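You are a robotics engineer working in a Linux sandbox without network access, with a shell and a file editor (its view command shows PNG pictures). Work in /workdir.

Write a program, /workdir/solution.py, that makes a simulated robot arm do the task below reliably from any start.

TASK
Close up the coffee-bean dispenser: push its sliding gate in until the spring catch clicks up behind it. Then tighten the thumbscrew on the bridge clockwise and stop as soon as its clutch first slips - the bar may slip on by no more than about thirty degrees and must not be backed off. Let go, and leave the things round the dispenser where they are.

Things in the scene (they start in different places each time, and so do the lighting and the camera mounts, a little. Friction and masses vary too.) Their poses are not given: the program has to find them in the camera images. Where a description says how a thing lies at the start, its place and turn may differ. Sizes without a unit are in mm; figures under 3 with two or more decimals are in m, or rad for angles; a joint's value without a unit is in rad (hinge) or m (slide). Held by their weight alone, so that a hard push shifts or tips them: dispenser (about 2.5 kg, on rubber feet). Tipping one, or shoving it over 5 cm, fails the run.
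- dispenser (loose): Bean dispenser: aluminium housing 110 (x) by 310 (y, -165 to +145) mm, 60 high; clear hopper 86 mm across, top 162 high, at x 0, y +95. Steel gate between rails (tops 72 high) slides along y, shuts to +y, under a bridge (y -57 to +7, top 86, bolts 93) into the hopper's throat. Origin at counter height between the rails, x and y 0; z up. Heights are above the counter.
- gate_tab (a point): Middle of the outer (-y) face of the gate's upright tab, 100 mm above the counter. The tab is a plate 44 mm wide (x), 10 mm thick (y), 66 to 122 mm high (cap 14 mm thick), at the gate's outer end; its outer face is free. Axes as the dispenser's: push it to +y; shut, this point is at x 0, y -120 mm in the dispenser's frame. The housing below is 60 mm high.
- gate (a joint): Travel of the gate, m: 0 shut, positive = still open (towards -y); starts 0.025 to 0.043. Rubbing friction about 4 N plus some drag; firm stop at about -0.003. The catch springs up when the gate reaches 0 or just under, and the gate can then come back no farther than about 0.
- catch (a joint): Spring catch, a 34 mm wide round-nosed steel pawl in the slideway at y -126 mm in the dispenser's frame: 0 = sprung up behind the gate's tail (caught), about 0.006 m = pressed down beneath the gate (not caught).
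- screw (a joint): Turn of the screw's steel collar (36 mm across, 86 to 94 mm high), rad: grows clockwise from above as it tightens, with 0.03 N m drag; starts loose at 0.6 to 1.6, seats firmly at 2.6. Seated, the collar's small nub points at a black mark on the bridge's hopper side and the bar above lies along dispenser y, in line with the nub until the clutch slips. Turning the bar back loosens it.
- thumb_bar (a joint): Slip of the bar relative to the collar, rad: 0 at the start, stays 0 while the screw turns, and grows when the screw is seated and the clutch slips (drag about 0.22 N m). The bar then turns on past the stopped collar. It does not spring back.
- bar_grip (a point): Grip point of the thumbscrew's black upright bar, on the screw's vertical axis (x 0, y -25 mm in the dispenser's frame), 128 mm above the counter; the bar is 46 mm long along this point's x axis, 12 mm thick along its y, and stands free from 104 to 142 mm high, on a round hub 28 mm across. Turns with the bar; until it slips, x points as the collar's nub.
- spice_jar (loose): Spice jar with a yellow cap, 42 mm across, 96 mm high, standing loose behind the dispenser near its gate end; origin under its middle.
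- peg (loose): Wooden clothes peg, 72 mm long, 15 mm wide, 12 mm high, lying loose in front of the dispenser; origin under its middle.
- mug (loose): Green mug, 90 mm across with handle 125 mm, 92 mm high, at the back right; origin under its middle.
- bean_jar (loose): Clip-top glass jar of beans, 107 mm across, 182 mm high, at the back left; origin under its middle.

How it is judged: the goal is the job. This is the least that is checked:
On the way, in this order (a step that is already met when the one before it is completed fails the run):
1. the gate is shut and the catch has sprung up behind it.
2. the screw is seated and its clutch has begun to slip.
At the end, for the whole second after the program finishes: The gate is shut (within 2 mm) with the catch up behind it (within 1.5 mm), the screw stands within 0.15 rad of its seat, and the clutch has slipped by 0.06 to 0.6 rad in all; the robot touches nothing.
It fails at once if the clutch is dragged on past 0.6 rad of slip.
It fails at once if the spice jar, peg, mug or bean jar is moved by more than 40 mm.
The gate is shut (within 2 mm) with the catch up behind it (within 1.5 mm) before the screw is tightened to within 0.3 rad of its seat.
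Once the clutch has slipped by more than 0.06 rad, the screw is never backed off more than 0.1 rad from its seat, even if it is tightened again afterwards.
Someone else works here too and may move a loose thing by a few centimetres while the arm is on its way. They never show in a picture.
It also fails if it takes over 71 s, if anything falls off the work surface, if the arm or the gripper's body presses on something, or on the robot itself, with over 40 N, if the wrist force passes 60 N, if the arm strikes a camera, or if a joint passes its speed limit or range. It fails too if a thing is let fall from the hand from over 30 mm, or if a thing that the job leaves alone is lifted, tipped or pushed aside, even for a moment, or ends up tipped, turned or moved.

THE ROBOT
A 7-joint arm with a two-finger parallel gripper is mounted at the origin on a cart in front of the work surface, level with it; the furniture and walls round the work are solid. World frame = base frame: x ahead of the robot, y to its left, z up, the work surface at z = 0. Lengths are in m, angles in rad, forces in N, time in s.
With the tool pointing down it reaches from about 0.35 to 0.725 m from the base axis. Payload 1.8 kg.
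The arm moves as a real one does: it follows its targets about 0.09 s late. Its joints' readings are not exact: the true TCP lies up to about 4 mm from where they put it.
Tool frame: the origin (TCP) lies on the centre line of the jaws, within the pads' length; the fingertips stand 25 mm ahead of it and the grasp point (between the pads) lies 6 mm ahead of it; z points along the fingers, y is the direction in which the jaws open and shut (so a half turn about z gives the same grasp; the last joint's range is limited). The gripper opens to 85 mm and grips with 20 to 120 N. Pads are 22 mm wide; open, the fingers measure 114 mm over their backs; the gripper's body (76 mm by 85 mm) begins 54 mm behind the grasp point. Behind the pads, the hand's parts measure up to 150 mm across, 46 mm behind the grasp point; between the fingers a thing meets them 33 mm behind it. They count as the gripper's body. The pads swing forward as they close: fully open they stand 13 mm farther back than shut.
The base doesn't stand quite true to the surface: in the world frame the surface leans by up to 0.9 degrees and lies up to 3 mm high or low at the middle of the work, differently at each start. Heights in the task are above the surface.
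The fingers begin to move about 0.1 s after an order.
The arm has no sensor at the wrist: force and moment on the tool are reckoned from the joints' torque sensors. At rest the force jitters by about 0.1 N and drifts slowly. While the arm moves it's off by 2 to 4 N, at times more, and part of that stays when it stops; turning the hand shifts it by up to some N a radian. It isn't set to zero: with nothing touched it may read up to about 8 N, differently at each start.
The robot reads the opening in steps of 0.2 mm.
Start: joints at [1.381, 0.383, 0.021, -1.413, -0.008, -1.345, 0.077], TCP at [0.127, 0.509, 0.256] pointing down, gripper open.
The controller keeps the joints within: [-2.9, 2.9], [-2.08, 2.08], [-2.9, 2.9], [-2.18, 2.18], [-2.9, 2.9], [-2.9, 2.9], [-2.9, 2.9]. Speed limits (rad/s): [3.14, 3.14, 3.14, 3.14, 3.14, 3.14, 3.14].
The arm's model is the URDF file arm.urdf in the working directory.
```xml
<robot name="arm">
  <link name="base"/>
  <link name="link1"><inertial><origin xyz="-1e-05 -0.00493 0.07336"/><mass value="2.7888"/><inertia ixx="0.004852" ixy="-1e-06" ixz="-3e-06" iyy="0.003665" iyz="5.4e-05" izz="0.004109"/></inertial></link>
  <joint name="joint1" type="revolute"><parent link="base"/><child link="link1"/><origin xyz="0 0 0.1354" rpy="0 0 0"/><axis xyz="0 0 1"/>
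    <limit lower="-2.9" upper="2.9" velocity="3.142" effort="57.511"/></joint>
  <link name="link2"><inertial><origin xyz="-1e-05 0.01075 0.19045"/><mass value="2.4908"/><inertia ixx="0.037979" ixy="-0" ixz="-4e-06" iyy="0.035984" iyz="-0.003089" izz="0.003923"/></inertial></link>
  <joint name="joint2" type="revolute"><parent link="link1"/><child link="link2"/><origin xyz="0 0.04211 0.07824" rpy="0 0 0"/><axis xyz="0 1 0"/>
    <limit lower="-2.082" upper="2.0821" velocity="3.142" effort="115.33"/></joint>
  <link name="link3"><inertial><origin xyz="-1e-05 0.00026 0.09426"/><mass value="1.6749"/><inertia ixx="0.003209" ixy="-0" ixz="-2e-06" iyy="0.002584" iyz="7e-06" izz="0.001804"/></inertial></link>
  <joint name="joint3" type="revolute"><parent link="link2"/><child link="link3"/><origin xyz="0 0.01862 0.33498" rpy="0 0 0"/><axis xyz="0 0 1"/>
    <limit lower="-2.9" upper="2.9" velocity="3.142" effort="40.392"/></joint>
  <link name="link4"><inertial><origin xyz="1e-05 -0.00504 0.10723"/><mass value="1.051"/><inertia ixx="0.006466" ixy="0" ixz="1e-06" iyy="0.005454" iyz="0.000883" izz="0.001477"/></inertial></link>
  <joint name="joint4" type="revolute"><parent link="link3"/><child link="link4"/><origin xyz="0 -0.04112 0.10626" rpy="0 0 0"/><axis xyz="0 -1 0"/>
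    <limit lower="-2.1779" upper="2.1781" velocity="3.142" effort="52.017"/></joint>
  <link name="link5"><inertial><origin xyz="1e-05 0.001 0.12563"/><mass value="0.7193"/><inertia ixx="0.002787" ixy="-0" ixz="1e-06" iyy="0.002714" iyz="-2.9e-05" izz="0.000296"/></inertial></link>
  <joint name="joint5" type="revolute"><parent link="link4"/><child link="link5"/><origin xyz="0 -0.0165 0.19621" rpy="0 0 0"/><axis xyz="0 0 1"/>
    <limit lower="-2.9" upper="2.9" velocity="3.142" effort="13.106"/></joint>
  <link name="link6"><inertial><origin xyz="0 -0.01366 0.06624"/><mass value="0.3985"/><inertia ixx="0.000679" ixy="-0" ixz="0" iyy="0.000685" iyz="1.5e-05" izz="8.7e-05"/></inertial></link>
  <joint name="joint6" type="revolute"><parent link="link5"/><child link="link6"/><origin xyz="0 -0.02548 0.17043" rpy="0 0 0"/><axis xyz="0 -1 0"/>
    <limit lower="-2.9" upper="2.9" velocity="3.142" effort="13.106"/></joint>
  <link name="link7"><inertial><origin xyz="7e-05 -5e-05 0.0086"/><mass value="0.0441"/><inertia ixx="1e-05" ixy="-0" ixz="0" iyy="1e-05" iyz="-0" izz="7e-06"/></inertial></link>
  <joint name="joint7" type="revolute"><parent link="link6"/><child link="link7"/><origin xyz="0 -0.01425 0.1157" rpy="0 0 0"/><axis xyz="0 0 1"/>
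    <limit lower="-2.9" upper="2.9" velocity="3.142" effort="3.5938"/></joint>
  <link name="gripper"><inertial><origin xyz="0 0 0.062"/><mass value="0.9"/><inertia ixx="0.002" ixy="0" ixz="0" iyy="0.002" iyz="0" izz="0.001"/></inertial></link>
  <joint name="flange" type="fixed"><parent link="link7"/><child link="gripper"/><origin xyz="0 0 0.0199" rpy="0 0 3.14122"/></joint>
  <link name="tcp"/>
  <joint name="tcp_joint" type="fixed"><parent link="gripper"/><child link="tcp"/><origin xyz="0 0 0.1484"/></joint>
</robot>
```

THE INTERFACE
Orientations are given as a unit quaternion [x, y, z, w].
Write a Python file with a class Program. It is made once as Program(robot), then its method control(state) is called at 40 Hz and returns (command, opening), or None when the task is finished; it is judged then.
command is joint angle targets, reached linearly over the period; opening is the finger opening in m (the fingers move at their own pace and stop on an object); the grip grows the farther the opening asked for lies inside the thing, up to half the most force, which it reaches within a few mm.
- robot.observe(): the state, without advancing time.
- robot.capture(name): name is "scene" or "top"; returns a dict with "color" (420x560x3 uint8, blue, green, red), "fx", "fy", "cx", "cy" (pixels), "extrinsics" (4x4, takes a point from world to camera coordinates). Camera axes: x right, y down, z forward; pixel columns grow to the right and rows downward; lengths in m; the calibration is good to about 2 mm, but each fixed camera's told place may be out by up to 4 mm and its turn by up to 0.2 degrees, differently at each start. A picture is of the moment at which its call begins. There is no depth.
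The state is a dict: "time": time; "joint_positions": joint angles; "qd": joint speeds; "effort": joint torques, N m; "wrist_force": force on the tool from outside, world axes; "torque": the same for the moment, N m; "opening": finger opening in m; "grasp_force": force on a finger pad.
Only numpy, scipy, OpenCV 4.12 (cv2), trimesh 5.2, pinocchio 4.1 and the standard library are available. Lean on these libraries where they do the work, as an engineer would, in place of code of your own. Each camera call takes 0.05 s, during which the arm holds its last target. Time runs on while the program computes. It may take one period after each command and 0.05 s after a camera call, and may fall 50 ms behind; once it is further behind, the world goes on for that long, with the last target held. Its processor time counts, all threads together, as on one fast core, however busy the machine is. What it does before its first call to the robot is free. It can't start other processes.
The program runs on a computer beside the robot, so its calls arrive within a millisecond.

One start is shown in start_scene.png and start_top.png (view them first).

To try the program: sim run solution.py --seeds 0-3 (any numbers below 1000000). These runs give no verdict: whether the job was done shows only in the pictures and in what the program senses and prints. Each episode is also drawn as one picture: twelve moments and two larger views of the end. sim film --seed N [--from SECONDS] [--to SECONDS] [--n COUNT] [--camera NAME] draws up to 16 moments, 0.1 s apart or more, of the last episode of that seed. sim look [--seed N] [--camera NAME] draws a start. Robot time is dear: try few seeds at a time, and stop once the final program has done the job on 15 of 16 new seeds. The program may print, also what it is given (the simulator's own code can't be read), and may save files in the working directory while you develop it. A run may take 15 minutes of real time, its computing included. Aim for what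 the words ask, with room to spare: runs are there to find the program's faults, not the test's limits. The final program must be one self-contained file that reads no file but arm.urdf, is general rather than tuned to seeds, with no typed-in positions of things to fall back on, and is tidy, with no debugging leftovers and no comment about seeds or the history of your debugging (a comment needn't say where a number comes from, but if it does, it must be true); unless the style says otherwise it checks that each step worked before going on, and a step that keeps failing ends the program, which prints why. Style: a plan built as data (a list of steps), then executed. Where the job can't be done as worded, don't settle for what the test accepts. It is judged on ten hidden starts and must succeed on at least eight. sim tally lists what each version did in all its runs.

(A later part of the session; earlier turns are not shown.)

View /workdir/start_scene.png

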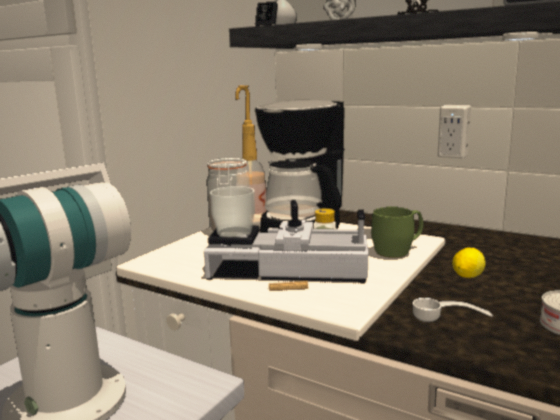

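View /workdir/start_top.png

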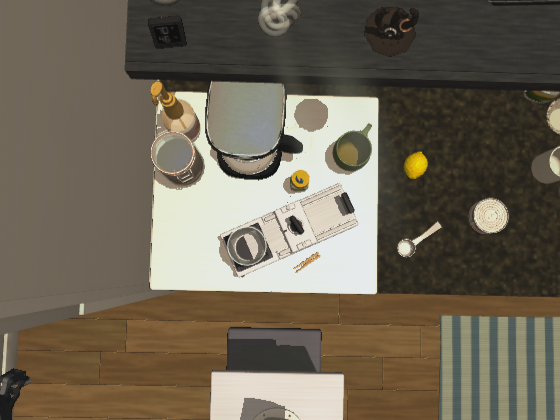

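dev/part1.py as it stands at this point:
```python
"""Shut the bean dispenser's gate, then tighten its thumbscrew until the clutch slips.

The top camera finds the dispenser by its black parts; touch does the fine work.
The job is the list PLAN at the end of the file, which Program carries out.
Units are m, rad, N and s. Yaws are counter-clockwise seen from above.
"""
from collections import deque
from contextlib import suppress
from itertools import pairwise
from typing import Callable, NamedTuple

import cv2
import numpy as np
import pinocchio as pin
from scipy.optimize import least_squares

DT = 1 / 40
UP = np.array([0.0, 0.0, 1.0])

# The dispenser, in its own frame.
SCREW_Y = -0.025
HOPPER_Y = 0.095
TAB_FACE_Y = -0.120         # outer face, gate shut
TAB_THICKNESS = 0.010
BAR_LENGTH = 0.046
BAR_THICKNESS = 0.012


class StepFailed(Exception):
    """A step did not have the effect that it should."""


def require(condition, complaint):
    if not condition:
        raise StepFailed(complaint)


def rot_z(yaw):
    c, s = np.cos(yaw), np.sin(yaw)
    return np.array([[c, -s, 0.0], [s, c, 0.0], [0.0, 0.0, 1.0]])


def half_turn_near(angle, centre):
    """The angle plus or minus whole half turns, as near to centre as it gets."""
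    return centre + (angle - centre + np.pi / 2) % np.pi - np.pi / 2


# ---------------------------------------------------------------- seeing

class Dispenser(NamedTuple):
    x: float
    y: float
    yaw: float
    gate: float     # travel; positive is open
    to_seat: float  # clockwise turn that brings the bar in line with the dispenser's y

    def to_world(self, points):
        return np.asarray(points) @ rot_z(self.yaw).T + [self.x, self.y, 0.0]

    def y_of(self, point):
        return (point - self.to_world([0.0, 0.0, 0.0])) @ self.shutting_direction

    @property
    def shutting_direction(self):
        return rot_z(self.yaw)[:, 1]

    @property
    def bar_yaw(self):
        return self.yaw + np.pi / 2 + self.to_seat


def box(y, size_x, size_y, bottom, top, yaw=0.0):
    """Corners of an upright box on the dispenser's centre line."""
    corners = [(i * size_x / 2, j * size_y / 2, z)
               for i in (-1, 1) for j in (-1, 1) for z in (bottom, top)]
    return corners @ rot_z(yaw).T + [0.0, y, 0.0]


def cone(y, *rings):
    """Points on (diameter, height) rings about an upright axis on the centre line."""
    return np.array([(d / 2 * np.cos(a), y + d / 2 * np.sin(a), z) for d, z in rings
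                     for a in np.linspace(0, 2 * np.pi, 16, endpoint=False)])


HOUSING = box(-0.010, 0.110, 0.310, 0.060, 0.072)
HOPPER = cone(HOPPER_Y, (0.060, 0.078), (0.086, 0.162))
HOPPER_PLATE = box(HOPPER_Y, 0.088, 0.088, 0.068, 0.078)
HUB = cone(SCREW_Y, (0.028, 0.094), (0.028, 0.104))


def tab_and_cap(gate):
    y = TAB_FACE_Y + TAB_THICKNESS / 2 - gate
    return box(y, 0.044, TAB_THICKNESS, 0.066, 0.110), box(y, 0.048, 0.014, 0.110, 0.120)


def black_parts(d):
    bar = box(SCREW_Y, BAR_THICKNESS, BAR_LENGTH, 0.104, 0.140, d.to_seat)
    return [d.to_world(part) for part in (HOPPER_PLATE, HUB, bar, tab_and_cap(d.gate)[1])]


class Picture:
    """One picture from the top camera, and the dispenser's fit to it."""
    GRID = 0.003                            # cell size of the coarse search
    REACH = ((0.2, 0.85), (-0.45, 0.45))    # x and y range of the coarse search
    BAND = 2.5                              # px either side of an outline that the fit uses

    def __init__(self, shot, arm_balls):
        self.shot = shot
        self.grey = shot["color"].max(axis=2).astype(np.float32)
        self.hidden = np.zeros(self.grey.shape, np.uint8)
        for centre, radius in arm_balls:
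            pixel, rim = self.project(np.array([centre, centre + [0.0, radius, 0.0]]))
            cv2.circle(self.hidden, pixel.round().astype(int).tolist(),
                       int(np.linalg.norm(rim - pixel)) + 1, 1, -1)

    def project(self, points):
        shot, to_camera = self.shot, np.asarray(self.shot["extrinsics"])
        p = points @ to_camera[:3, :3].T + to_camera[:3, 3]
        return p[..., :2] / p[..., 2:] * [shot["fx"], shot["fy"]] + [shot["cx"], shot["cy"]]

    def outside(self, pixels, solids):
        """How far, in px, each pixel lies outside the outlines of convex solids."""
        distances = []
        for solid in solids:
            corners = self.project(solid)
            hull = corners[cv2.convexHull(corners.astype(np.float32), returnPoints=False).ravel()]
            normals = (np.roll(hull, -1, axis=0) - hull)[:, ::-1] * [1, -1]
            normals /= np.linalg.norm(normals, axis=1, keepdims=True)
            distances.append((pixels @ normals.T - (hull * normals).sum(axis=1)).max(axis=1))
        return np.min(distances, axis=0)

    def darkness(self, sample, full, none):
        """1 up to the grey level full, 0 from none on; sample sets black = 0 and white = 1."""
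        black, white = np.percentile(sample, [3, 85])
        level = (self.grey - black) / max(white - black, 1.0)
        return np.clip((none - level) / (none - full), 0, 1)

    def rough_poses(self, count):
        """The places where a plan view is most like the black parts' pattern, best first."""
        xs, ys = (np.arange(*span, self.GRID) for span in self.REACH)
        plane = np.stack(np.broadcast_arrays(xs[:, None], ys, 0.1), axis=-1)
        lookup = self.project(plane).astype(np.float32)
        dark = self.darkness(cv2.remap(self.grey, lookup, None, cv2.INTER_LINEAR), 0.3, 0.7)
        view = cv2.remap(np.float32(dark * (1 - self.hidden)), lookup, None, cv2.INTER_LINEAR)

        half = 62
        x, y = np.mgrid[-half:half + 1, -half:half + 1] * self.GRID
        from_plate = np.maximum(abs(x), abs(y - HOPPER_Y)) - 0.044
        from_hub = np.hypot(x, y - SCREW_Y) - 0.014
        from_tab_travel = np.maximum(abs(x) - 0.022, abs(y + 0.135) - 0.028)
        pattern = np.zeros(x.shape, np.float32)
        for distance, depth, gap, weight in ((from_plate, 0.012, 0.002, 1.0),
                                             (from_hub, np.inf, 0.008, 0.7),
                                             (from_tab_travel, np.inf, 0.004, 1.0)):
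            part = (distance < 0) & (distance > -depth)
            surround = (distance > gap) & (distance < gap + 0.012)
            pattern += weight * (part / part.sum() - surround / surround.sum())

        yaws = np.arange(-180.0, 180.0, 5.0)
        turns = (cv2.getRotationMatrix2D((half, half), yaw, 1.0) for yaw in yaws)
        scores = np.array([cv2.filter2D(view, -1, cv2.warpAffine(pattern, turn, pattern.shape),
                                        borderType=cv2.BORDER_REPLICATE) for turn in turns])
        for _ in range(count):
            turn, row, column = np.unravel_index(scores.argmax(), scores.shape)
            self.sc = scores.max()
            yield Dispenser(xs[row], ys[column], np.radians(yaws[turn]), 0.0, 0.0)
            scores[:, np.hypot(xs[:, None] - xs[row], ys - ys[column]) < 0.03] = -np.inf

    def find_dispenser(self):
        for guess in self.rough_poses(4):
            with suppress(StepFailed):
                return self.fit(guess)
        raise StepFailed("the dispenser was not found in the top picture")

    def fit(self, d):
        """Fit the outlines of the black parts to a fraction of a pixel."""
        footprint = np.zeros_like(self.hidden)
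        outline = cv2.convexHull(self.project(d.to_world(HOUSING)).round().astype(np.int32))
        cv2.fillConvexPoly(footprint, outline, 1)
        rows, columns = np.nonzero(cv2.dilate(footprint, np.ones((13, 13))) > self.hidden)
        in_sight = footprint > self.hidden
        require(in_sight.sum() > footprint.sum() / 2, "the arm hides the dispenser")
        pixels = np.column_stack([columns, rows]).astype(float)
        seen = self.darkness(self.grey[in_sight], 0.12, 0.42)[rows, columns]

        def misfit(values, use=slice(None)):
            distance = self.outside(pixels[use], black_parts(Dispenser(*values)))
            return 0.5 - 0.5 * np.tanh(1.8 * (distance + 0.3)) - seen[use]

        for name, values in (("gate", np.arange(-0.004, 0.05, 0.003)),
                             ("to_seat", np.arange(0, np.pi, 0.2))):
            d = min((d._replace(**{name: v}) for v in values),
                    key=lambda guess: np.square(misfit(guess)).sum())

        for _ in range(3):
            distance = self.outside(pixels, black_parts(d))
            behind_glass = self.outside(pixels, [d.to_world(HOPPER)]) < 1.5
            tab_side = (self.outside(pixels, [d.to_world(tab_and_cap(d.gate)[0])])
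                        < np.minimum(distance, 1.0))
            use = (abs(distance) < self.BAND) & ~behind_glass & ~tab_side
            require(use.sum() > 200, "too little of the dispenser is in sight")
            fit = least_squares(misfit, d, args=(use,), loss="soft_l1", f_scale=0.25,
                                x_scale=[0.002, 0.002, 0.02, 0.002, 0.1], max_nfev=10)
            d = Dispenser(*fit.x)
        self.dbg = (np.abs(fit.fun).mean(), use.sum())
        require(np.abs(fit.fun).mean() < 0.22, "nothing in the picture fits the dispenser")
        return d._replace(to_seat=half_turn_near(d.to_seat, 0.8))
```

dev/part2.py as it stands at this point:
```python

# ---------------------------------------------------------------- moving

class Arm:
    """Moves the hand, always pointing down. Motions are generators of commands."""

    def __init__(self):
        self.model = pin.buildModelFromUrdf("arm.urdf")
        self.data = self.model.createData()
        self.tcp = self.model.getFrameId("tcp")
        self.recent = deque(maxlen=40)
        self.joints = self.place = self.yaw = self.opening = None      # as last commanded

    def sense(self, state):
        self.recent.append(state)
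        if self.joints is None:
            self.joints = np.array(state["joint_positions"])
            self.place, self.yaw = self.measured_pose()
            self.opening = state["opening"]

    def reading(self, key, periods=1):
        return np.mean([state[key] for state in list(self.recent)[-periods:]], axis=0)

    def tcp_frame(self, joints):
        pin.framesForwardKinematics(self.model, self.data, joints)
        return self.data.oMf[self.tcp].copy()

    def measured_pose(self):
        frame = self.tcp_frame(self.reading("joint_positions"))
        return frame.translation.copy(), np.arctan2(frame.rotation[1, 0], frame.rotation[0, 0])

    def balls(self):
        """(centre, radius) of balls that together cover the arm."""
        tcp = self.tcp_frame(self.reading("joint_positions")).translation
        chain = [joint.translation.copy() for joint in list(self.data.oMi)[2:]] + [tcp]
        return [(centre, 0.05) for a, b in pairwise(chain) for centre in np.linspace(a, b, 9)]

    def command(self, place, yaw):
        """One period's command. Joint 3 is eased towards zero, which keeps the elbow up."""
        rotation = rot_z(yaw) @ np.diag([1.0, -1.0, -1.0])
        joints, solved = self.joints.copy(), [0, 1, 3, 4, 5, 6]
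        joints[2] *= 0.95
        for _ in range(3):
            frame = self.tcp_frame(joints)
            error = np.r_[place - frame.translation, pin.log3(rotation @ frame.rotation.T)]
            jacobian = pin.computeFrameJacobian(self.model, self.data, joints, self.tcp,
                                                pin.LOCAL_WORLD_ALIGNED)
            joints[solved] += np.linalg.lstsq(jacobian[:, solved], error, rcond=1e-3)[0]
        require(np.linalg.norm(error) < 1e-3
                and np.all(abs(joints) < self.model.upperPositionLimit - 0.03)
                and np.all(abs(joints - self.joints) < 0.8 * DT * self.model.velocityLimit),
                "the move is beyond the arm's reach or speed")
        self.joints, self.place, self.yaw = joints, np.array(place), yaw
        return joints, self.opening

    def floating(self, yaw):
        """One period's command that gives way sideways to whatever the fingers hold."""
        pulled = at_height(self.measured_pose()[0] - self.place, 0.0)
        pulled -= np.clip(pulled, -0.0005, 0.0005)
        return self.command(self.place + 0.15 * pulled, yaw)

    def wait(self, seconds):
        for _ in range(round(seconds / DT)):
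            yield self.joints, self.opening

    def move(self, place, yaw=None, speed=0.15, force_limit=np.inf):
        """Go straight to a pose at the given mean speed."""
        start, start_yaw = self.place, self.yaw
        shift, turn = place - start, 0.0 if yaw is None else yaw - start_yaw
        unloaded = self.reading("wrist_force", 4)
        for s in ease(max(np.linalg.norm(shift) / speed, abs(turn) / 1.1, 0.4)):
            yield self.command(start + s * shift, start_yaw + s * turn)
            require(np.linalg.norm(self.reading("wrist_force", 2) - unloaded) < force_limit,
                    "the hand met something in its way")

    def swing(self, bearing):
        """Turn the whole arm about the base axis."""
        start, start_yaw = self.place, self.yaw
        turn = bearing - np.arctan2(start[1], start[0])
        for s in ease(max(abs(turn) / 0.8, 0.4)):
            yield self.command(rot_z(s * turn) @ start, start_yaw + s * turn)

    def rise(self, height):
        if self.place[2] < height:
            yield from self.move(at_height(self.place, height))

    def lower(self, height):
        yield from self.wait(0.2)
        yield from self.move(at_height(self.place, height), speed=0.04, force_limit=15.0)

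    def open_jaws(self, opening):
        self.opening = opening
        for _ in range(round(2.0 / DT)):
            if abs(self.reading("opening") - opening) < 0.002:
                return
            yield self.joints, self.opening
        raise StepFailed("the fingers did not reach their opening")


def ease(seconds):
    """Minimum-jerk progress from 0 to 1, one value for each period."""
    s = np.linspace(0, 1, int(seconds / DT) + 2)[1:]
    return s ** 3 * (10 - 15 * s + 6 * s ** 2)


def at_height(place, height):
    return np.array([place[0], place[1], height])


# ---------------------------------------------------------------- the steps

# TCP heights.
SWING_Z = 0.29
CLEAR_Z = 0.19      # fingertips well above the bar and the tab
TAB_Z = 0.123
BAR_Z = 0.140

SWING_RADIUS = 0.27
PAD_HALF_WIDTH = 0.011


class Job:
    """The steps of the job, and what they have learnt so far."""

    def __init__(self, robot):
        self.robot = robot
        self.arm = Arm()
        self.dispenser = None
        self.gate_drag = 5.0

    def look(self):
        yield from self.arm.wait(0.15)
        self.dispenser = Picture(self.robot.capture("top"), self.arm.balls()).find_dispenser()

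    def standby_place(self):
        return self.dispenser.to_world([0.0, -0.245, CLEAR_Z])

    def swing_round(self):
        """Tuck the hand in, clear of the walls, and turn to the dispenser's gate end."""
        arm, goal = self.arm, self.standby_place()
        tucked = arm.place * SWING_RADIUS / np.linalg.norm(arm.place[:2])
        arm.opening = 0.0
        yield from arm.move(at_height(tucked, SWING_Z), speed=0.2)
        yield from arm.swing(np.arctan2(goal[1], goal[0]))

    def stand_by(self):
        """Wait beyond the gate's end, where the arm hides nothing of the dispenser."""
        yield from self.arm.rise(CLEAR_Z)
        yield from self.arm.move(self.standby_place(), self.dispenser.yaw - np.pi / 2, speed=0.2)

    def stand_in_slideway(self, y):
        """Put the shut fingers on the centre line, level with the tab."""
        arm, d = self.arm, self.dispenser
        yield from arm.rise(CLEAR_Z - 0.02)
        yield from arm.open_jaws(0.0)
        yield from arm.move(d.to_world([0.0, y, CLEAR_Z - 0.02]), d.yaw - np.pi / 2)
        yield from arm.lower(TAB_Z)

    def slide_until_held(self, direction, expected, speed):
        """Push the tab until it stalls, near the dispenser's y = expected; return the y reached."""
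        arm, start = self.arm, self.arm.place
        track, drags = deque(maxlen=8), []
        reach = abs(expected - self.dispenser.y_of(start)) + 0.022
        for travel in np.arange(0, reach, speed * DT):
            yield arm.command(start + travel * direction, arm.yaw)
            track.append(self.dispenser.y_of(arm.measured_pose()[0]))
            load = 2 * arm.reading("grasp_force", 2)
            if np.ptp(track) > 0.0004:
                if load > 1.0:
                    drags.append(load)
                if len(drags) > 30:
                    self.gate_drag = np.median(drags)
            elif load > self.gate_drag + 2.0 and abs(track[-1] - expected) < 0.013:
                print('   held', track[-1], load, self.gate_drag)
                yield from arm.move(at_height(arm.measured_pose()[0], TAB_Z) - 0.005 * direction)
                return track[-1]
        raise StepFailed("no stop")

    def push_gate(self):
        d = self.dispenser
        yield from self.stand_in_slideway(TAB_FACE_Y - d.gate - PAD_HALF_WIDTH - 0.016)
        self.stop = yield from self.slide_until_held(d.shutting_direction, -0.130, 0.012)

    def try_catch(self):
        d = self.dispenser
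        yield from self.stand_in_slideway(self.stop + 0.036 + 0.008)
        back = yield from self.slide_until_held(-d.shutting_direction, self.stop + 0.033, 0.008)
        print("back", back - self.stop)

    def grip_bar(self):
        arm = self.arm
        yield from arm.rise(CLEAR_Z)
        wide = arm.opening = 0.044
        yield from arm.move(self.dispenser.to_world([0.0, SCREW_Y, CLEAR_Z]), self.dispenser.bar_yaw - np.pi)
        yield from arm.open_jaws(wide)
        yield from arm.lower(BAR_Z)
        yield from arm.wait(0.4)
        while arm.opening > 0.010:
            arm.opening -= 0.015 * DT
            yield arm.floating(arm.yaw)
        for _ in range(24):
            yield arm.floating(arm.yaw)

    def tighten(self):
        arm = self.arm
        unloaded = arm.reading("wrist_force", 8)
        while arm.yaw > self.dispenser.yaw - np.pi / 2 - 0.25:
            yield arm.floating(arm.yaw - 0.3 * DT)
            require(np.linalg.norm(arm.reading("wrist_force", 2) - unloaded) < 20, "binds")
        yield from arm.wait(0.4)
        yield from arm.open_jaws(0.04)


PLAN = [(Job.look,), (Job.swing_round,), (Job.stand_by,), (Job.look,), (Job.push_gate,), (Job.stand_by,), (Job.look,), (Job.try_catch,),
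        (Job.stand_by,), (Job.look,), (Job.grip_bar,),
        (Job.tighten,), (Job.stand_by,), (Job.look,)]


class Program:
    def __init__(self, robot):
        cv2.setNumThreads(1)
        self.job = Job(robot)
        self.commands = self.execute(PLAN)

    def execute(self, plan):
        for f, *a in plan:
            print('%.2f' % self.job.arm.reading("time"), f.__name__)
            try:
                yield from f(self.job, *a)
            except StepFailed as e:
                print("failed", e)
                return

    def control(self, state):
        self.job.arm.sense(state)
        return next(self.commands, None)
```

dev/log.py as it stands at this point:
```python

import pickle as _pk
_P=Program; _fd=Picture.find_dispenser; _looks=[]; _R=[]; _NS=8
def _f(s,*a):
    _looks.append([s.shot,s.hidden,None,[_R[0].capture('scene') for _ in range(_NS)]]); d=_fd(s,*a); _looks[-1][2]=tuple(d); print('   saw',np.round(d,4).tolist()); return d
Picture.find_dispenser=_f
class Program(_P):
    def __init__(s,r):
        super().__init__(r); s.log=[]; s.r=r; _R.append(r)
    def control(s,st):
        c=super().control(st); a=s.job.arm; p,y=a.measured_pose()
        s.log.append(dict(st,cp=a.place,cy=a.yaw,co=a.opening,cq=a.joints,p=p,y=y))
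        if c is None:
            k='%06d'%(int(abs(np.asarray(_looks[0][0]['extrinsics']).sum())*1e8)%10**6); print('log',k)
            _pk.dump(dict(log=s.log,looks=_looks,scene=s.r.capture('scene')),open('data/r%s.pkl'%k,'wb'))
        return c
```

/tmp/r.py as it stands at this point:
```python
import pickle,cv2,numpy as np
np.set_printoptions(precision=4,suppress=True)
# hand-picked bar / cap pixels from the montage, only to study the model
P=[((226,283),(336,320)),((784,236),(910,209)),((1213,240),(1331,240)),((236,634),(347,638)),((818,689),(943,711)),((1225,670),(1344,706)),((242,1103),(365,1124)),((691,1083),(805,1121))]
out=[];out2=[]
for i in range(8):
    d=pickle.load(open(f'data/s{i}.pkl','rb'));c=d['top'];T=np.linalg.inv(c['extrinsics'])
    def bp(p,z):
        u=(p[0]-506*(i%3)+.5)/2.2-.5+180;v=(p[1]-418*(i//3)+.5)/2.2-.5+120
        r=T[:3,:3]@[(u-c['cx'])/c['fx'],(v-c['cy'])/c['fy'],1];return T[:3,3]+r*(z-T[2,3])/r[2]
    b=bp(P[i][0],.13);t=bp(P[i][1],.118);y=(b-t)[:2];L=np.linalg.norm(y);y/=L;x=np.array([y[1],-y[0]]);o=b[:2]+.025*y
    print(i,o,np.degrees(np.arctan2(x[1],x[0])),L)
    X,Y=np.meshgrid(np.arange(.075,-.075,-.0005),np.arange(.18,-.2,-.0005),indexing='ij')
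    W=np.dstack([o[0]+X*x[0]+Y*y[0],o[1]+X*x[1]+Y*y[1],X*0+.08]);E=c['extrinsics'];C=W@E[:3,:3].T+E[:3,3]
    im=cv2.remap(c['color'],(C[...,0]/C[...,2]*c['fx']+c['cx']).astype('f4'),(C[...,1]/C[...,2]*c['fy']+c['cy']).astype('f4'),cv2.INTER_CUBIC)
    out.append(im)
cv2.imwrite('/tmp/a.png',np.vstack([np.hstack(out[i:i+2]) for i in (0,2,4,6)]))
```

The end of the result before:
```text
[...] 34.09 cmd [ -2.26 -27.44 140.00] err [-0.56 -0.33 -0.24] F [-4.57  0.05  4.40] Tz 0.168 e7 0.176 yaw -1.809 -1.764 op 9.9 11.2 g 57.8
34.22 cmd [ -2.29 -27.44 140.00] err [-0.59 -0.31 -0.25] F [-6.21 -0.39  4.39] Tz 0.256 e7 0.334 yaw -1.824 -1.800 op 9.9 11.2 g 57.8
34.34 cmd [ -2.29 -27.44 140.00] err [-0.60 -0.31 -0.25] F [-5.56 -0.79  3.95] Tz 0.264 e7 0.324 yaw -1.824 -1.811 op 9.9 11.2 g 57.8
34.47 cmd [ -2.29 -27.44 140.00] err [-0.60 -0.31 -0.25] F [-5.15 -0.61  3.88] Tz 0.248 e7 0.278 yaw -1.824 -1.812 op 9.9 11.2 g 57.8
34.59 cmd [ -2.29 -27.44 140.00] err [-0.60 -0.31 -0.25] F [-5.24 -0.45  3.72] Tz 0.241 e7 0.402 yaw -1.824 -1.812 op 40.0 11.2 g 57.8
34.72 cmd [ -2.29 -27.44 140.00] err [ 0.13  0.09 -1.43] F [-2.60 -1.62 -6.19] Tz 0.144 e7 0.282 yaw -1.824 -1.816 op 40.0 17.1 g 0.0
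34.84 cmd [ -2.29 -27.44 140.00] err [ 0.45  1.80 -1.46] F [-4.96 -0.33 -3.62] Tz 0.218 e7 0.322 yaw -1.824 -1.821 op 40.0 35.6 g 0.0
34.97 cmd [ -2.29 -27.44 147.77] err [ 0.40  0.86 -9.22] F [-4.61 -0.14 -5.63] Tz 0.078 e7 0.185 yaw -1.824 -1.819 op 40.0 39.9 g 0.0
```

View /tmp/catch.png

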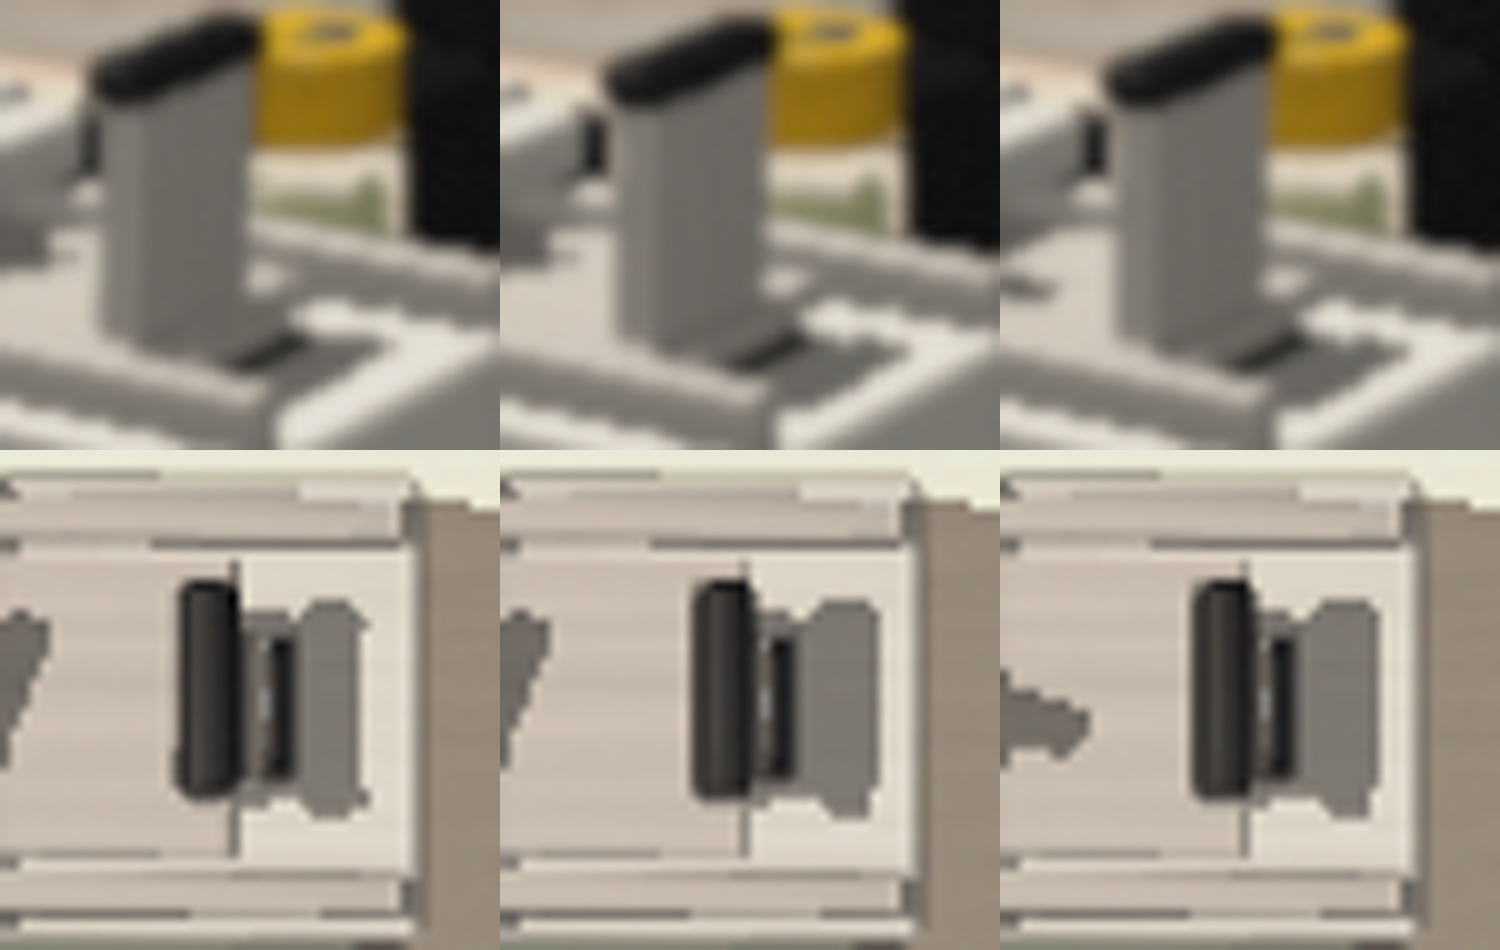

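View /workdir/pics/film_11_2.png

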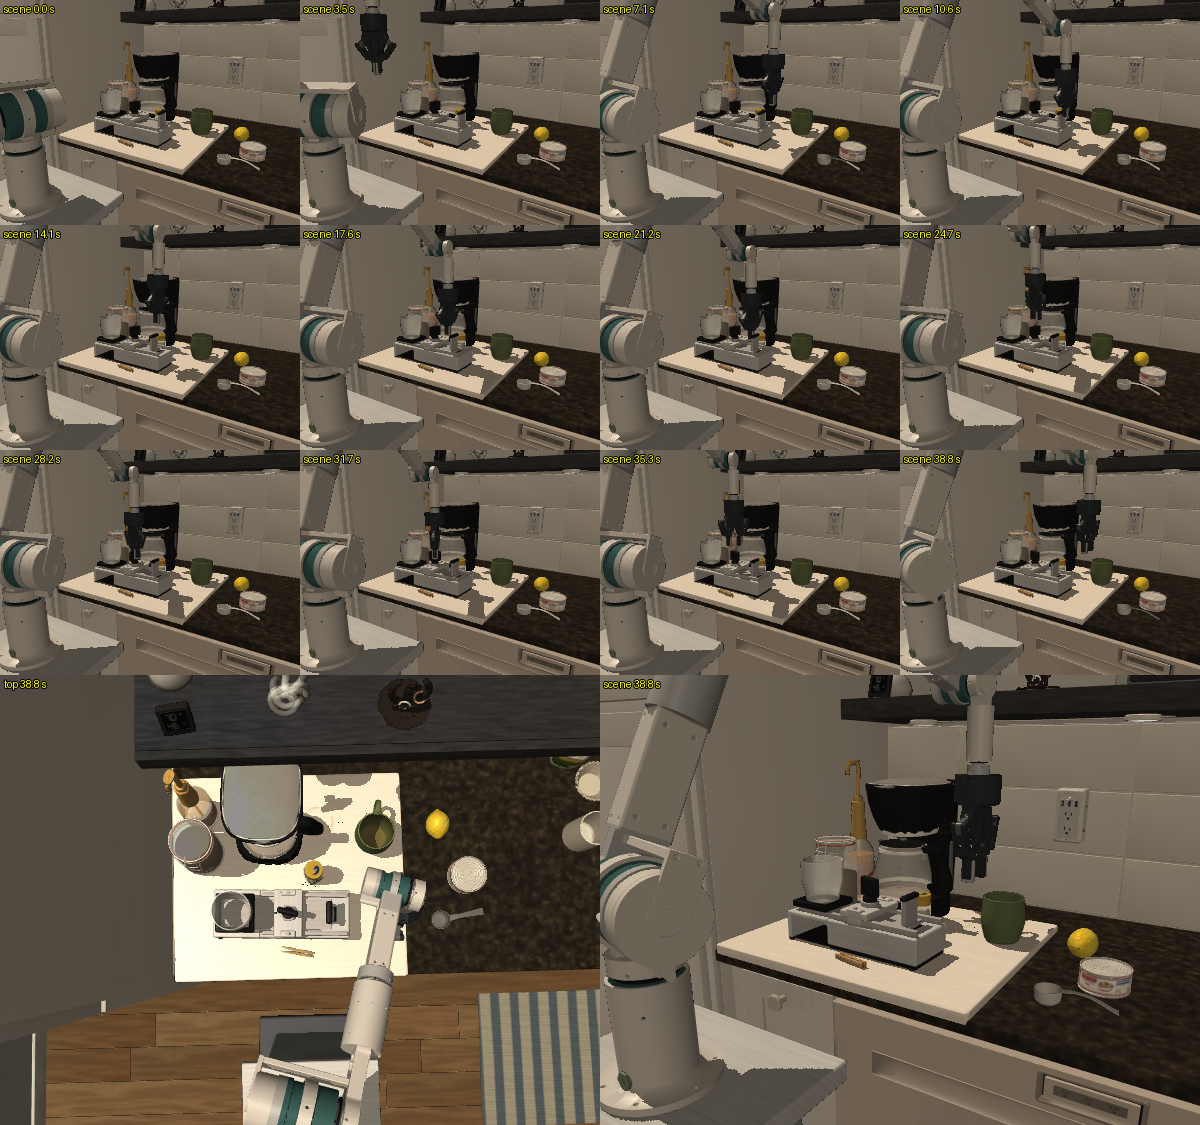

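```bash
cd /workdir; python3 - <<'E'
import pickle,numpy as np
np.set_printoptions(precision=2,suppress=True,linewidth=200)
L=[l for l in pickle.load(open('data/r454228.pkl','rb'))['log'] if 29.55<l['time']<34.2]
print(np.array([l['cq'][6]-l['joint_positions'][6] for l in L])*1e3)
print(np.unique(np.round(np.diff([l['time'] for l in L]),4)))
s=open('dev/part1.py').read()
s=s[:s.index('    def fit(self, d):')]+'''    def pixels_round(self, d):
        """The pixels on and near the dispenser that the arm doesn't hide, and their blackness."""
        area = np.zeros_like(self.hidden)
        outline = cv2.convexHull(self.project(d.to_world(HOUSING)).round().astype(np.int32))
        cv2.fillConvexPoly(area, outline, 1)
        blackness = self.darkness(self.grey[area > 0], 0.12, 0.42)
        rows, columns = np.nonzero(cv2.dilate(area, np.ones((13, 13))) > self.hidden)
        return np.column_stack([columns, rows]).astype(float), blackness[rows, columns]

    def edge_pixels(self, d):
        """Those along the black parts' outlines, bar any on the hopper or the tab's side."""
        pixels, blackness = self.pixels_round(d)
        distance = self.outside(pixels, black_parts(d))
        on_hopper = self.outside(pixels, [d.to_world(HOPPER)]) < 1.5
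        from_tab = self.outside(pixels, [d.to_world(tab_and_cap(d.gate)[0])])
        use = (abs(distance) < self.BAND) & ~on_hopper & (from_tab > np.minimum(distance, 1.0))
        return pixels[use], blackness[use]

    def misfit(self, values, pixels, blackness):
        distance = self.outside(pixels, black_parts(Dispenser(*values)))
        return 0.5 - 0.5 * np.tanh(1.8 * (distance + 0.3)) - blackness

    def fit(self, d):
        """Fit the outlines of the black parts to a fraction of a pixel."""
        seen = self.pixels_round(d)
        for name, values in (("gate", np.arange(-0.004, 0.046, 0.003)),
                             ("to_seat", np.arange(0, np.pi, 0.2))):
            d = min((d._replace(**{name: value}) for value in values),
                    key=lambda guess: np.square(self.misfit(guess, *seen)).sum())
        for _ in range(3):
            pixels, blackness = self.edge_pixels(d)
            require(len(pixels) > 400, "too little of the dispenser is in sight")
            fit = least_squares(self.misfit, d, args=(pixels, blackness), loss="soft_l1",
                                f_scale=0.25, x_scale=[0.002, 0.002, 0.02, 0.002, 0.1], max_nfev=10)
            d = Dispenser(*fit.x)
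        require(abs(fit.fun).mean() < self.MOST_MISFIT, "the outlines do not fit")
        return d._replace(to_seat=half_turn_near(d.to_seat, 0.8))

    def contradicts(self, d):
        """Whether enough of the dispenser's place is in sight to show that it has moved."""
        pixels, blackness = self.edge_pixels(d)
        return len(pixels) > 120 and abs(self.misfit(d, pixels, blackness)).mean() > self.MOST_MISFIT

'''
s=s.replace("            self.sc = scores.max()\n","").replace("that the fit uses\n","that the fit uses\n    MOST_MISFIT = 0.22                      # mean error in blackness along the outlines\n")
p=open('dev/part2.py').read()
p=p[:p.index('    def floating(')]+'''    def float_at(self, yaw, slack=0.0):
        """One period's command that gives way sideways to whatever the fingers touch."""
        pulled = at_height(self.measured_pose()[0] - self.place, 0.0)
        return self.command(self.place + 0.15 * (pulled - np.clip(pulled, -slack, slack)), yaw)

    def wait(self, seconds):
        for _ in periods(seconds):
            yield self.joints, self.opening

    def move(self, place, yaw=None):
        """Go straight to a pose."""
        start, start_yaw = self.place, self.yaw
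        shift, turn = place - start, 0.0 if yaw is None else yaw - start_yaw
        for s in ease(np.hypot(np.linalg.norm(shift) / self.SPEED, turn / self.TURN_RATE)):
            yield self.command(start + s * shift, start_yaw + s * turn)

    def swing(self, goal_bearing):
        """Turn the whole arm about the base axis."""
        start, start_yaw = self.place, self.yaw
        turn = goal_bearing - bearing(start)
        for s in ease(abs(turn) / self.TURN_RATE):
            yield self.command(rot_z(s * turn) @ start, start_yaw + s * turn)

    def rise(self, height):
        if self.place[2] < height - 0.001:
            yield from self.move(at_height(self.place, height))

    def lower(self, height):
        """Go down slowly, and flinch back from anything underneath."""
        unloaded = self.reading("wrist_force", 4)[2]
        while self.place[2] > height:
            yield self.command(self.place - 0.025 * DT * UP, self.yaw)
            if self.reading("wrist_force", 2)[2] - unloaded > 14.0:
                yield self.command(self.place + 0.004 * UP, self.yaw)
                raise StepFailed("the hand came down on something")
        yield from self.wait(0.2)

    def open_jaws(self, opening):
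        self.opening = opening
        for _ in periods(2.0):
            if abs(self.reading("opening") - opening) < 0.002:
                return
            yield self.joints, self.opening
        raise StepFailed("the fingers did not reach their opening")


def periods(seconds):
    return range(round(seconds / DT))


def ease(seconds):
    """Minimum-jerk progress from 0 to 1, one value for each period."""
    s = np.linspace(0, 1, int(max(seconds, 0.5) / DT) + 2)[1:]
    return s ** 3 * (10 - 15 * s + 6 * s ** 2)


def at_height(place, height):
    return np.array([place[0], place[1], height])


def bearing(place):
    return np.arctan2(place[1], place[0])


# ---------------------------------------------------------------- the steps

# TCP heights; the fingertips are 25 mm lower.
SWING_Z = 0.290
CLEAR_Z = 0.205
OVER_BAR_Z = 0.182
BAR_Z = 0.140
OVER_TAB_Z = 0.165
TAB_Z = 0.123

SWING_RADIUS = 0.27
STANDBY_RADIUS = 0.45
PAD_WIDTH = 0.022
BAR_OPENING = 0.044
AIM_ERROR = 0.014           # the most that camera and arm together are taken to be out

SCREW_RATE = 0.3
CLUTCH_WIND_UP = 0.002      # extra lag of the last joint that marks the clutch's drag
SLIP = 0.2                  # how far the clutch is let slip
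MOST_PAST_SEAT = 0.35       # the bar never goes farther past the seat as seen


class Job:
    """The steps of the job, and what they have learnt so far."""

    def __init__(self, robot):
        self.robot = robot
        self.arm = Arm()
        self.dispenser = None
        self.gate_drag = 6.0        # until it has been felt
        self.stop_y = None          # the TCP's y in the dispenser's frame, gate at its stop

    def picture(self):
        yield from self.arm.wait(0.2)
        return Picture(self.robot.capture("top"), self.arm.balls())

    def look(self):
        self.dispenser = (yield from self.picture()).find_dispenser()

    def confirm_unmoved(self):
        picture = yield from self.picture()
        require(not picture.contradicts(self.dispenser), "the dispenser has been moved")

    def standby_place(self):
        """A place to the right of the dispenser, where the arm hides nothing of it."""
        rightmost = min(map(bearing, self.dispenser.to_world(HOUSING)))
        return rot_z(rightmost - 0.22) @ [STANDBY_RADIUS, 0.0, CLEAR_Z]

    def pushing_yaw(self):
        """The hand's yaw at which the edges of both pads meet the tab."""
        return half_turn_near(self.dispenser.yaw + np.pi / 2, -1.0)

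    def swing_round(self):
        """Tuck the hand in, clear of the walls, and turn to the far side of the work."""
        arm = self.arm
        arm.opening = 0.0
        yield from arm.move(rot_z(bearing(arm.place)) @ [SWING_RADIUS, 0.0, SWING_Z])
        yield from arm.swing(bearing(self.standby_place()))
        yield from arm.wait(0.1)
        require(np.linalg.norm(arm.measured_pose()[0] - arm.place) < 0.03, "the arm is held up")

    def survey(self):
        """Stand aside and look; if the dispenser has moved, stand aside from it anew."""
        for _ in range(3):
            yield from self.arm.rise(CLEAR_Z)
            yield from self.arm.move(self.standby_place(), self.pushing_yaw())
            yield from self.look()
            if np.linalg.norm(self.standby_place() - self.arm.place) < 0.01:
                return
        raise StepFailed("the dispenser does not stay in one place")

    def descend_at(self, y, yaw, opening, from_z, to_z):
        """Bring the fingers down on the dispenser's centre line."""
        arm = self.arm
        yield from arm.rise(from_z)
        arm.opening = opening
        yield from arm.move(self.dispenser.to_world([0.0, y, from_z]), yaw)
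        yield from arm.open_jaws(opening)
        yield from self.confirm_unmoved()
        yield from arm.lower(to_z)
        yield from self.confirm_unmoved()

    def slide_tab(self, from_y, held_y, speed, complaint):
        """Push the tab with shut fingers until it is held near held_y; return the y reached.

        The dispenser slides at little more than twice the gate's drag, so the push
        ends as soon as the hand stands still under a load just above that drag.
        """
        arm, d = self.arm, self.dispenser
        yield from self.descend_at(from_y, self.pushing_yaw(), 0.0, OVER_TAB_Z, TAB_Z)
        direction = np.sign(held_y - from_y) * d.shutting_direction
        track, drags = deque(maxlen=8), []
        for _ in periods((abs(held_y - from_y) + AIM_ERROR + 0.008) / speed):
            yield arm.command(arm.place + speed * DT * direction, arm.yaw)
            hand = arm.measured_pose()[0]
            track.append(d.y_of(hand))
            load = 2 * arm.reading("grasp_force", 2)
            if np.ptp(track) > 0.0004:
                if load > 1.0:
                    drags.append(load)
                if len(drags) > 40:
                    self.gate_drag = np.median(drags)
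            elif load > self.gate_drag + 2.0 and abs(track[-1] - held_y) < AIM_ERROR:
                yield from arm.move(at_height(hand, TAB_Z) - 0.006 * direction)
                yield from arm.wait(0.15)
                return track[-1]
        raise StepFailed(complaint)

    def push_gate(self):
        shut_y = TAB_FACE_Y - PAD_WIDTH / 2
        self.stop_y = yield from self.slide_tab(
            shut_y - self.dispenser.gate - AIM_ERROR - 0.004, shut_y + OVERTRAVEL, 0.012,
            "the gate's stop was not felt")

    def try_catch(self):
        """Nudge the tab back: a catch that has sprung up stops the gate."""
        touch_y = self.stop_y + PAD_WIDTH + TAB_THICKNESS
        yield from self.slide_tab(touch_y + 0.011, touch_y - OVERTRAVEL, 0.008,
                                  "the catch does not hold the gate")

    def check_gate(self):
        yield from self.survey()
        gate = self.dispenser.gate
        require(gate < 0.004, f"the gate is seen {1000 * gate:.0f} mm open")

    def grip_bar(self):
        """Close on the bar slowly, letting it centre the hand."""
        arm, d = self.arm, self.dispenser
        yaw = half_turn_near(d.bar_yaw, bearing((d.x, d.y)) + (d.to_seat + SLIP) / 2)
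        yield from self.descend_at(SCREW_Y, yaw, BAR_OPENING, OVER_BAR_Z, BAR_Z)
        while arm.opening > BAR_THICKNESS - 0.002:
            arm.opening -= 0.015 * DT
            yield arm.float_at(yaw, slack=0.0005)
        for _ in periods(0.6):
            yield arm.float_at(yaw)
        require(abs(arm.reading("opening") - BAR_THICKNESS) < 0.002
                and arm.reading("grasp_force") > 15.0, "the bar is not between the pads")

    def tighten(self):
        """Turn clockwise until the clutch's drag is felt, and on by SLIP from there.

        At a steady rate the last joint's lag behind its target follows the torque on it,
        with much less noise than the torque reading.
        """
        arm = self.arm
        seen_seat = arm.yaw - self.dispenser.to_seat
        end, felt_seat = seen_seat - MOST_PAST_SEAT, None
        lags, yaws = [], []
        while arm.yaw > end:
            yield arm.float_at(arm.yaw - SCREW_RATE * DT)
            require(arm.reading("grasp_force") > 10.0, "the bar slipped out of the pads")
            lags.append(arm.joints[6] - arm.reading("joint_positions")[6])
            yaws.append(arm.yaw + lags[-1])
            if (felt_seat is None and len(lags) > 40 and yaws[-1] < seen_seat + 0.1
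                    and min(lags[-6:]) - np.median(lags[-30:-10]) > CLUTCH_WIND_UP):
                felt_seat = yaws[-6]
                end = max(end, felt_seat - SLIP)
        yield from arm.wait(0.3)
        require(felt_seat is not None, "the bar is past its seat, but no clutch was felt")

    def let_go(self):
        """Take the load off the hand, open it if it is round the bar, and lift it clear."""
        arm = self.arm
        yield from arm.move(at_height(arm.measured_pose()[0], arm.place[2]))
        if arm.opening > 0.0:
            yield from arm.open_jaws(max(arm.opening, BAR_OPENING))
        yield from arm.rise(CLEAR_Z)

    def check_result(self):
        yield from self.check_gate()
        slip = -self.dispenser.to_seat
        require(0.08 < slip < 0.5, f"the bar is seen {np.degrees(slip):.0f} degrees past its seat")
        print(f"Done: gate shut and caught, clutch slipped by {np.degrees(slip):.0f} degrees.")


# ---------------------------------------------------------------- the plan

class Step(NamedTuple):
    name: str
    action: Callable            # a generator method of Job; raises StepFailed if its check fails
    retry_from: str | None      # where to resume after a failure; None gives up at once


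PLAN = [
    Step("find the dispenser", Job.look, retry_from="find the dispenser"),
    Step("swing round", Job.swing_round, retry_from=None),
    Step("survey the gate", Job.survey, retry_from="survey the gate"),
    Step("push the gate shut", Job.push_gate, retry_from="survey the gate"),
    Step("try the catch", Job.try_catch, retry_from="survey the gate"),
    Step("see the gate shut", Job.check_gate, retry_from="survey the gate"),
    Step("grip the bar", Job.grip_bar, retry_from="see the gate shut"),
    Step("tighten the screw", Job.tighten, retry_from=None),
    Step("let go", Job.let_go, retry_from="let go"),
    Step("see the job done", Job.check_result, retry_from="see the job done"),
]
TRIES = 3


class Program:
    def __init__(self, robot):
        cv2.setNumThreads(1)
        self.job = Job(robot)
        self.commands = self.execute(PLAN)

    def control(self, state):
        self.job.arm.sense(state)
        return next(self.commands, None)

    def execute(self, plan):
        names = [step.name for step in plan]
        failures = Counter()
        index = 0
        while index < len(plan):
            step = plan[index]
            try:
                yield from step.action(self.job)
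                index += 1
            except StepFailed as why:
                failures[step.name] += 1
                give_up = step.retry_from is None or failures[step.name] == TRIES
                print(f"{'Giving up' if give_up else 'Trying again'}: '{step.name}' failed: {why}.")
                with suppress(StepFailed):
                    yield from self.job.let_go()
                if give_up:
                    return
                index = names.index(step.retry_from)
'''
p=p.replace('''commands."""

    def __init__(self):
        self.model''','''commands."""
    SPEED = 0.18        # mean speeds of free moves
    TURN_RATE = 1.0

    def __init__(self):
        self.model''').replace("(centre, 0.05)","(centre, 0.06)").replace("periods=1):","count=1):").replace("[-periods:]","[-count:]").replace("deque(maxlen=40)","deque(maxlen=4)")
s=s.replace("import deque","import Counter, deque").replace("BAR_LENGTH = 0.046","OVERTRAVEL = 0.003          # from shut to the gate's firm stop\nBAR_LENGTH = 0.046")
open('solution.py','w').write(s+p)
E
cat > dev/log.py <<'E'

import pickle as _pk
_P=Program; _fd=Picture.find_dispenser; _looks=[]; _conf=[]; _marks=[]; _co=Picture.contradicts; _st=Job.slide_tab
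def _f(s,*a):
    _looks.append([s.shot,s.hidden,None]); d=_fd(s,*a); _looks[-1][2]=tuple(d); print('saw',np.round(d,4).tolist(),'mis %.2f'%abs(s.misfit(d,*s.edge_pixels(d))).mean()); return d
def _c(s,d):
    _conf.append([s.shot,s.hidden,tuple(d)]); return _co(s,d)
def _s(s,*a):
    y=yield from _st(s,*a); print('held %.4f expected %.4f drag %.1f'%(y,a[1],s.gate_drag)); return y
Picture.find_dispenser=_f; Picture.contradicts=_c; Job.slide_tab=_s
def _w(st):
    def g(job):
        _marks.append((st.name,float(job.arm.reading('time')))); yield from st.action(job)
    return st._replace(action=g)
PLAN[:]=map(_w,PLAN)
class Program(_P):
    def __init__(s,r):
        super().__init__(r); s.log=[]; s.r=r
    def control(s,st):
        c=super().control(st); a=s.job.arm; p,y=a.measured_pose()
        s.log.append(dict(st,cp=a.place,cy=a.yaw,co=a.opening,cq=a.joints,p=p,y=y))
        if c is None:
            k='%06d'%(int(abs(np.asarray(_looks[0][0]['extrinsics']).sum())*1e8)%10**6); print('log',k)
            _pk.dump(dict(log=s.log,looks=_looks,conf=_conf,marks=_marks,scene=s.r.capture('scene')),open('data/r%s.pkl'%k,'wb'))
        return c
E
python3 - <<'E'
from solution import *
import pickle
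for i in range(8):
    p=Picture(pickle.load(open(f'data/s{i}.pkl','rb'))['top'],[]);d=p.find_dispenser()
    m=lambda e:abs(p.misfit(e,*p.edge_pixels(e))).mean()
    p.MOST_MISFIT=9;o=[]
    for g in p.rough_poses(4):
        try:o.append(m(p.fit(g)))
        except StepFailed:o.append(9)
    print(np.round(d,4),np.round([m(d._replace(x=d.x+s)) for s in(.003,.006,.02)]+[m(d._replace(y=d.y+s)) for s in(.003,.006,.02)],2),np.round(o,2))
E
```

```text
[ 0.38  7.89 15.33 22.61 29.96 37.08 38.25 38.92 39.34 39.59 39.75 39.82 39.88 39.92 39.92 39.95 39.95 39.94 39.94 39.95 39.95 39.94 39.95 39.94 39.93 39.94 39.94 39.92 39.93 39.94 39.93 39.94 39.93
 39.94 39.94 39.94 39.94 39.94 39.93 39.95 39.95 39.95 39.95 39.94 39.94 39.95 39.96 39.95 39.95 39.95 39.96 39.96 39.97 39.97 39.97 39.98 39.97 39.97 39.96 39.97 39.97 39.97 39.97 39.97 39.97 39.98
 39.97 39.99 39.99 39.99 39.98 39.98 39.97 39.98 39.99 40.   39.99 40.   40.   39.98 39.98 39.99 39.97 39.98 39.98 39.99 39.98 39.99 39.98 39.99 39.99 39.99 39.99 39.99 39.99 40.   40.   40.   39.99
 39.99 40.   39.98 39.99 39.98 39.99 39.99 39.99 39.99 39.99 39.99 39.99 39.99 39.99 39.99 40.   40.   40.   40.01 40.   40.01 40.01 40.01 40.01 40.02 40.02 40.   40.02 40.02 40.03 40.02 40.03 40.03
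 40.03 40.02 40.01 40.03 40.03 40.03 40.03 40.03 40.03 40.03 40.03 40.03 40.03 40.03 40.03 40.02 40.03 40.03 40.03 40.02 40.03 40.03 40.03 40.9  42.37 42.38 42.4  42.39 42.39 42.39 42.39 42.38 42.38
 42.37 42.39 42.39 42.38 42.38 42.38 42.38 42.38 42.38 42.37 42.38 42.39 42.38 42.37 42.37 42.38 42.38 42.39 42.38 34.87 27.46]
[0.03]
[ 0.4757  0.0522 -0.3122  0.026   1.332 ] [0.16 0.27 0.41 0.18 0.33 0.4 ] [0.07 0.29 0.22 0.38]
[ 0.4811 -0.021   0.1922  0.0385  1.5004] [0.15 0.26 0.35 0.18 0.32 0.41] [0.07 0.42 0.37 0.33]
[ 0.4958  0.065  -0.0425  0.0314  1.1282] [0.15 0.24 0.29 0.17 0.33 0.37] [0.07 0.24 0.43 0.36]
[ 0.517   0.0296 -0.0506  0.0242  1.7291] [0.16 0.25 0.33 0.17 0.32 0.35] [0.08 0.3  0.29 0.28]
[ 0.4883 -0.0552 -0.1917  0.0381  1.3209] [0.2  0.33 0.42 0.19 0.32 0.38] [0.11 0.23 0.35 0.38]
[ 0.4947  0.0479 -0.3055  0.0349  1.1234] [0.16 0.28 0.43 0.16 0.32 0.4 ] [0.06 0.32 0.38 0.38]
[ 0.4675  0.0115 -0.1428  0.0371  1.8198] [0.14 0.25 0.35 0.17 0.34 0.37] [0.07 0.42 0.31 0.43]
[ 0.4896  0.0565 -0.3324  0.0293  1.3758] [0.16 0.27 0.42 0.17 0.33 0.42] [0.06 0.29 0.36 0.3 ]
```

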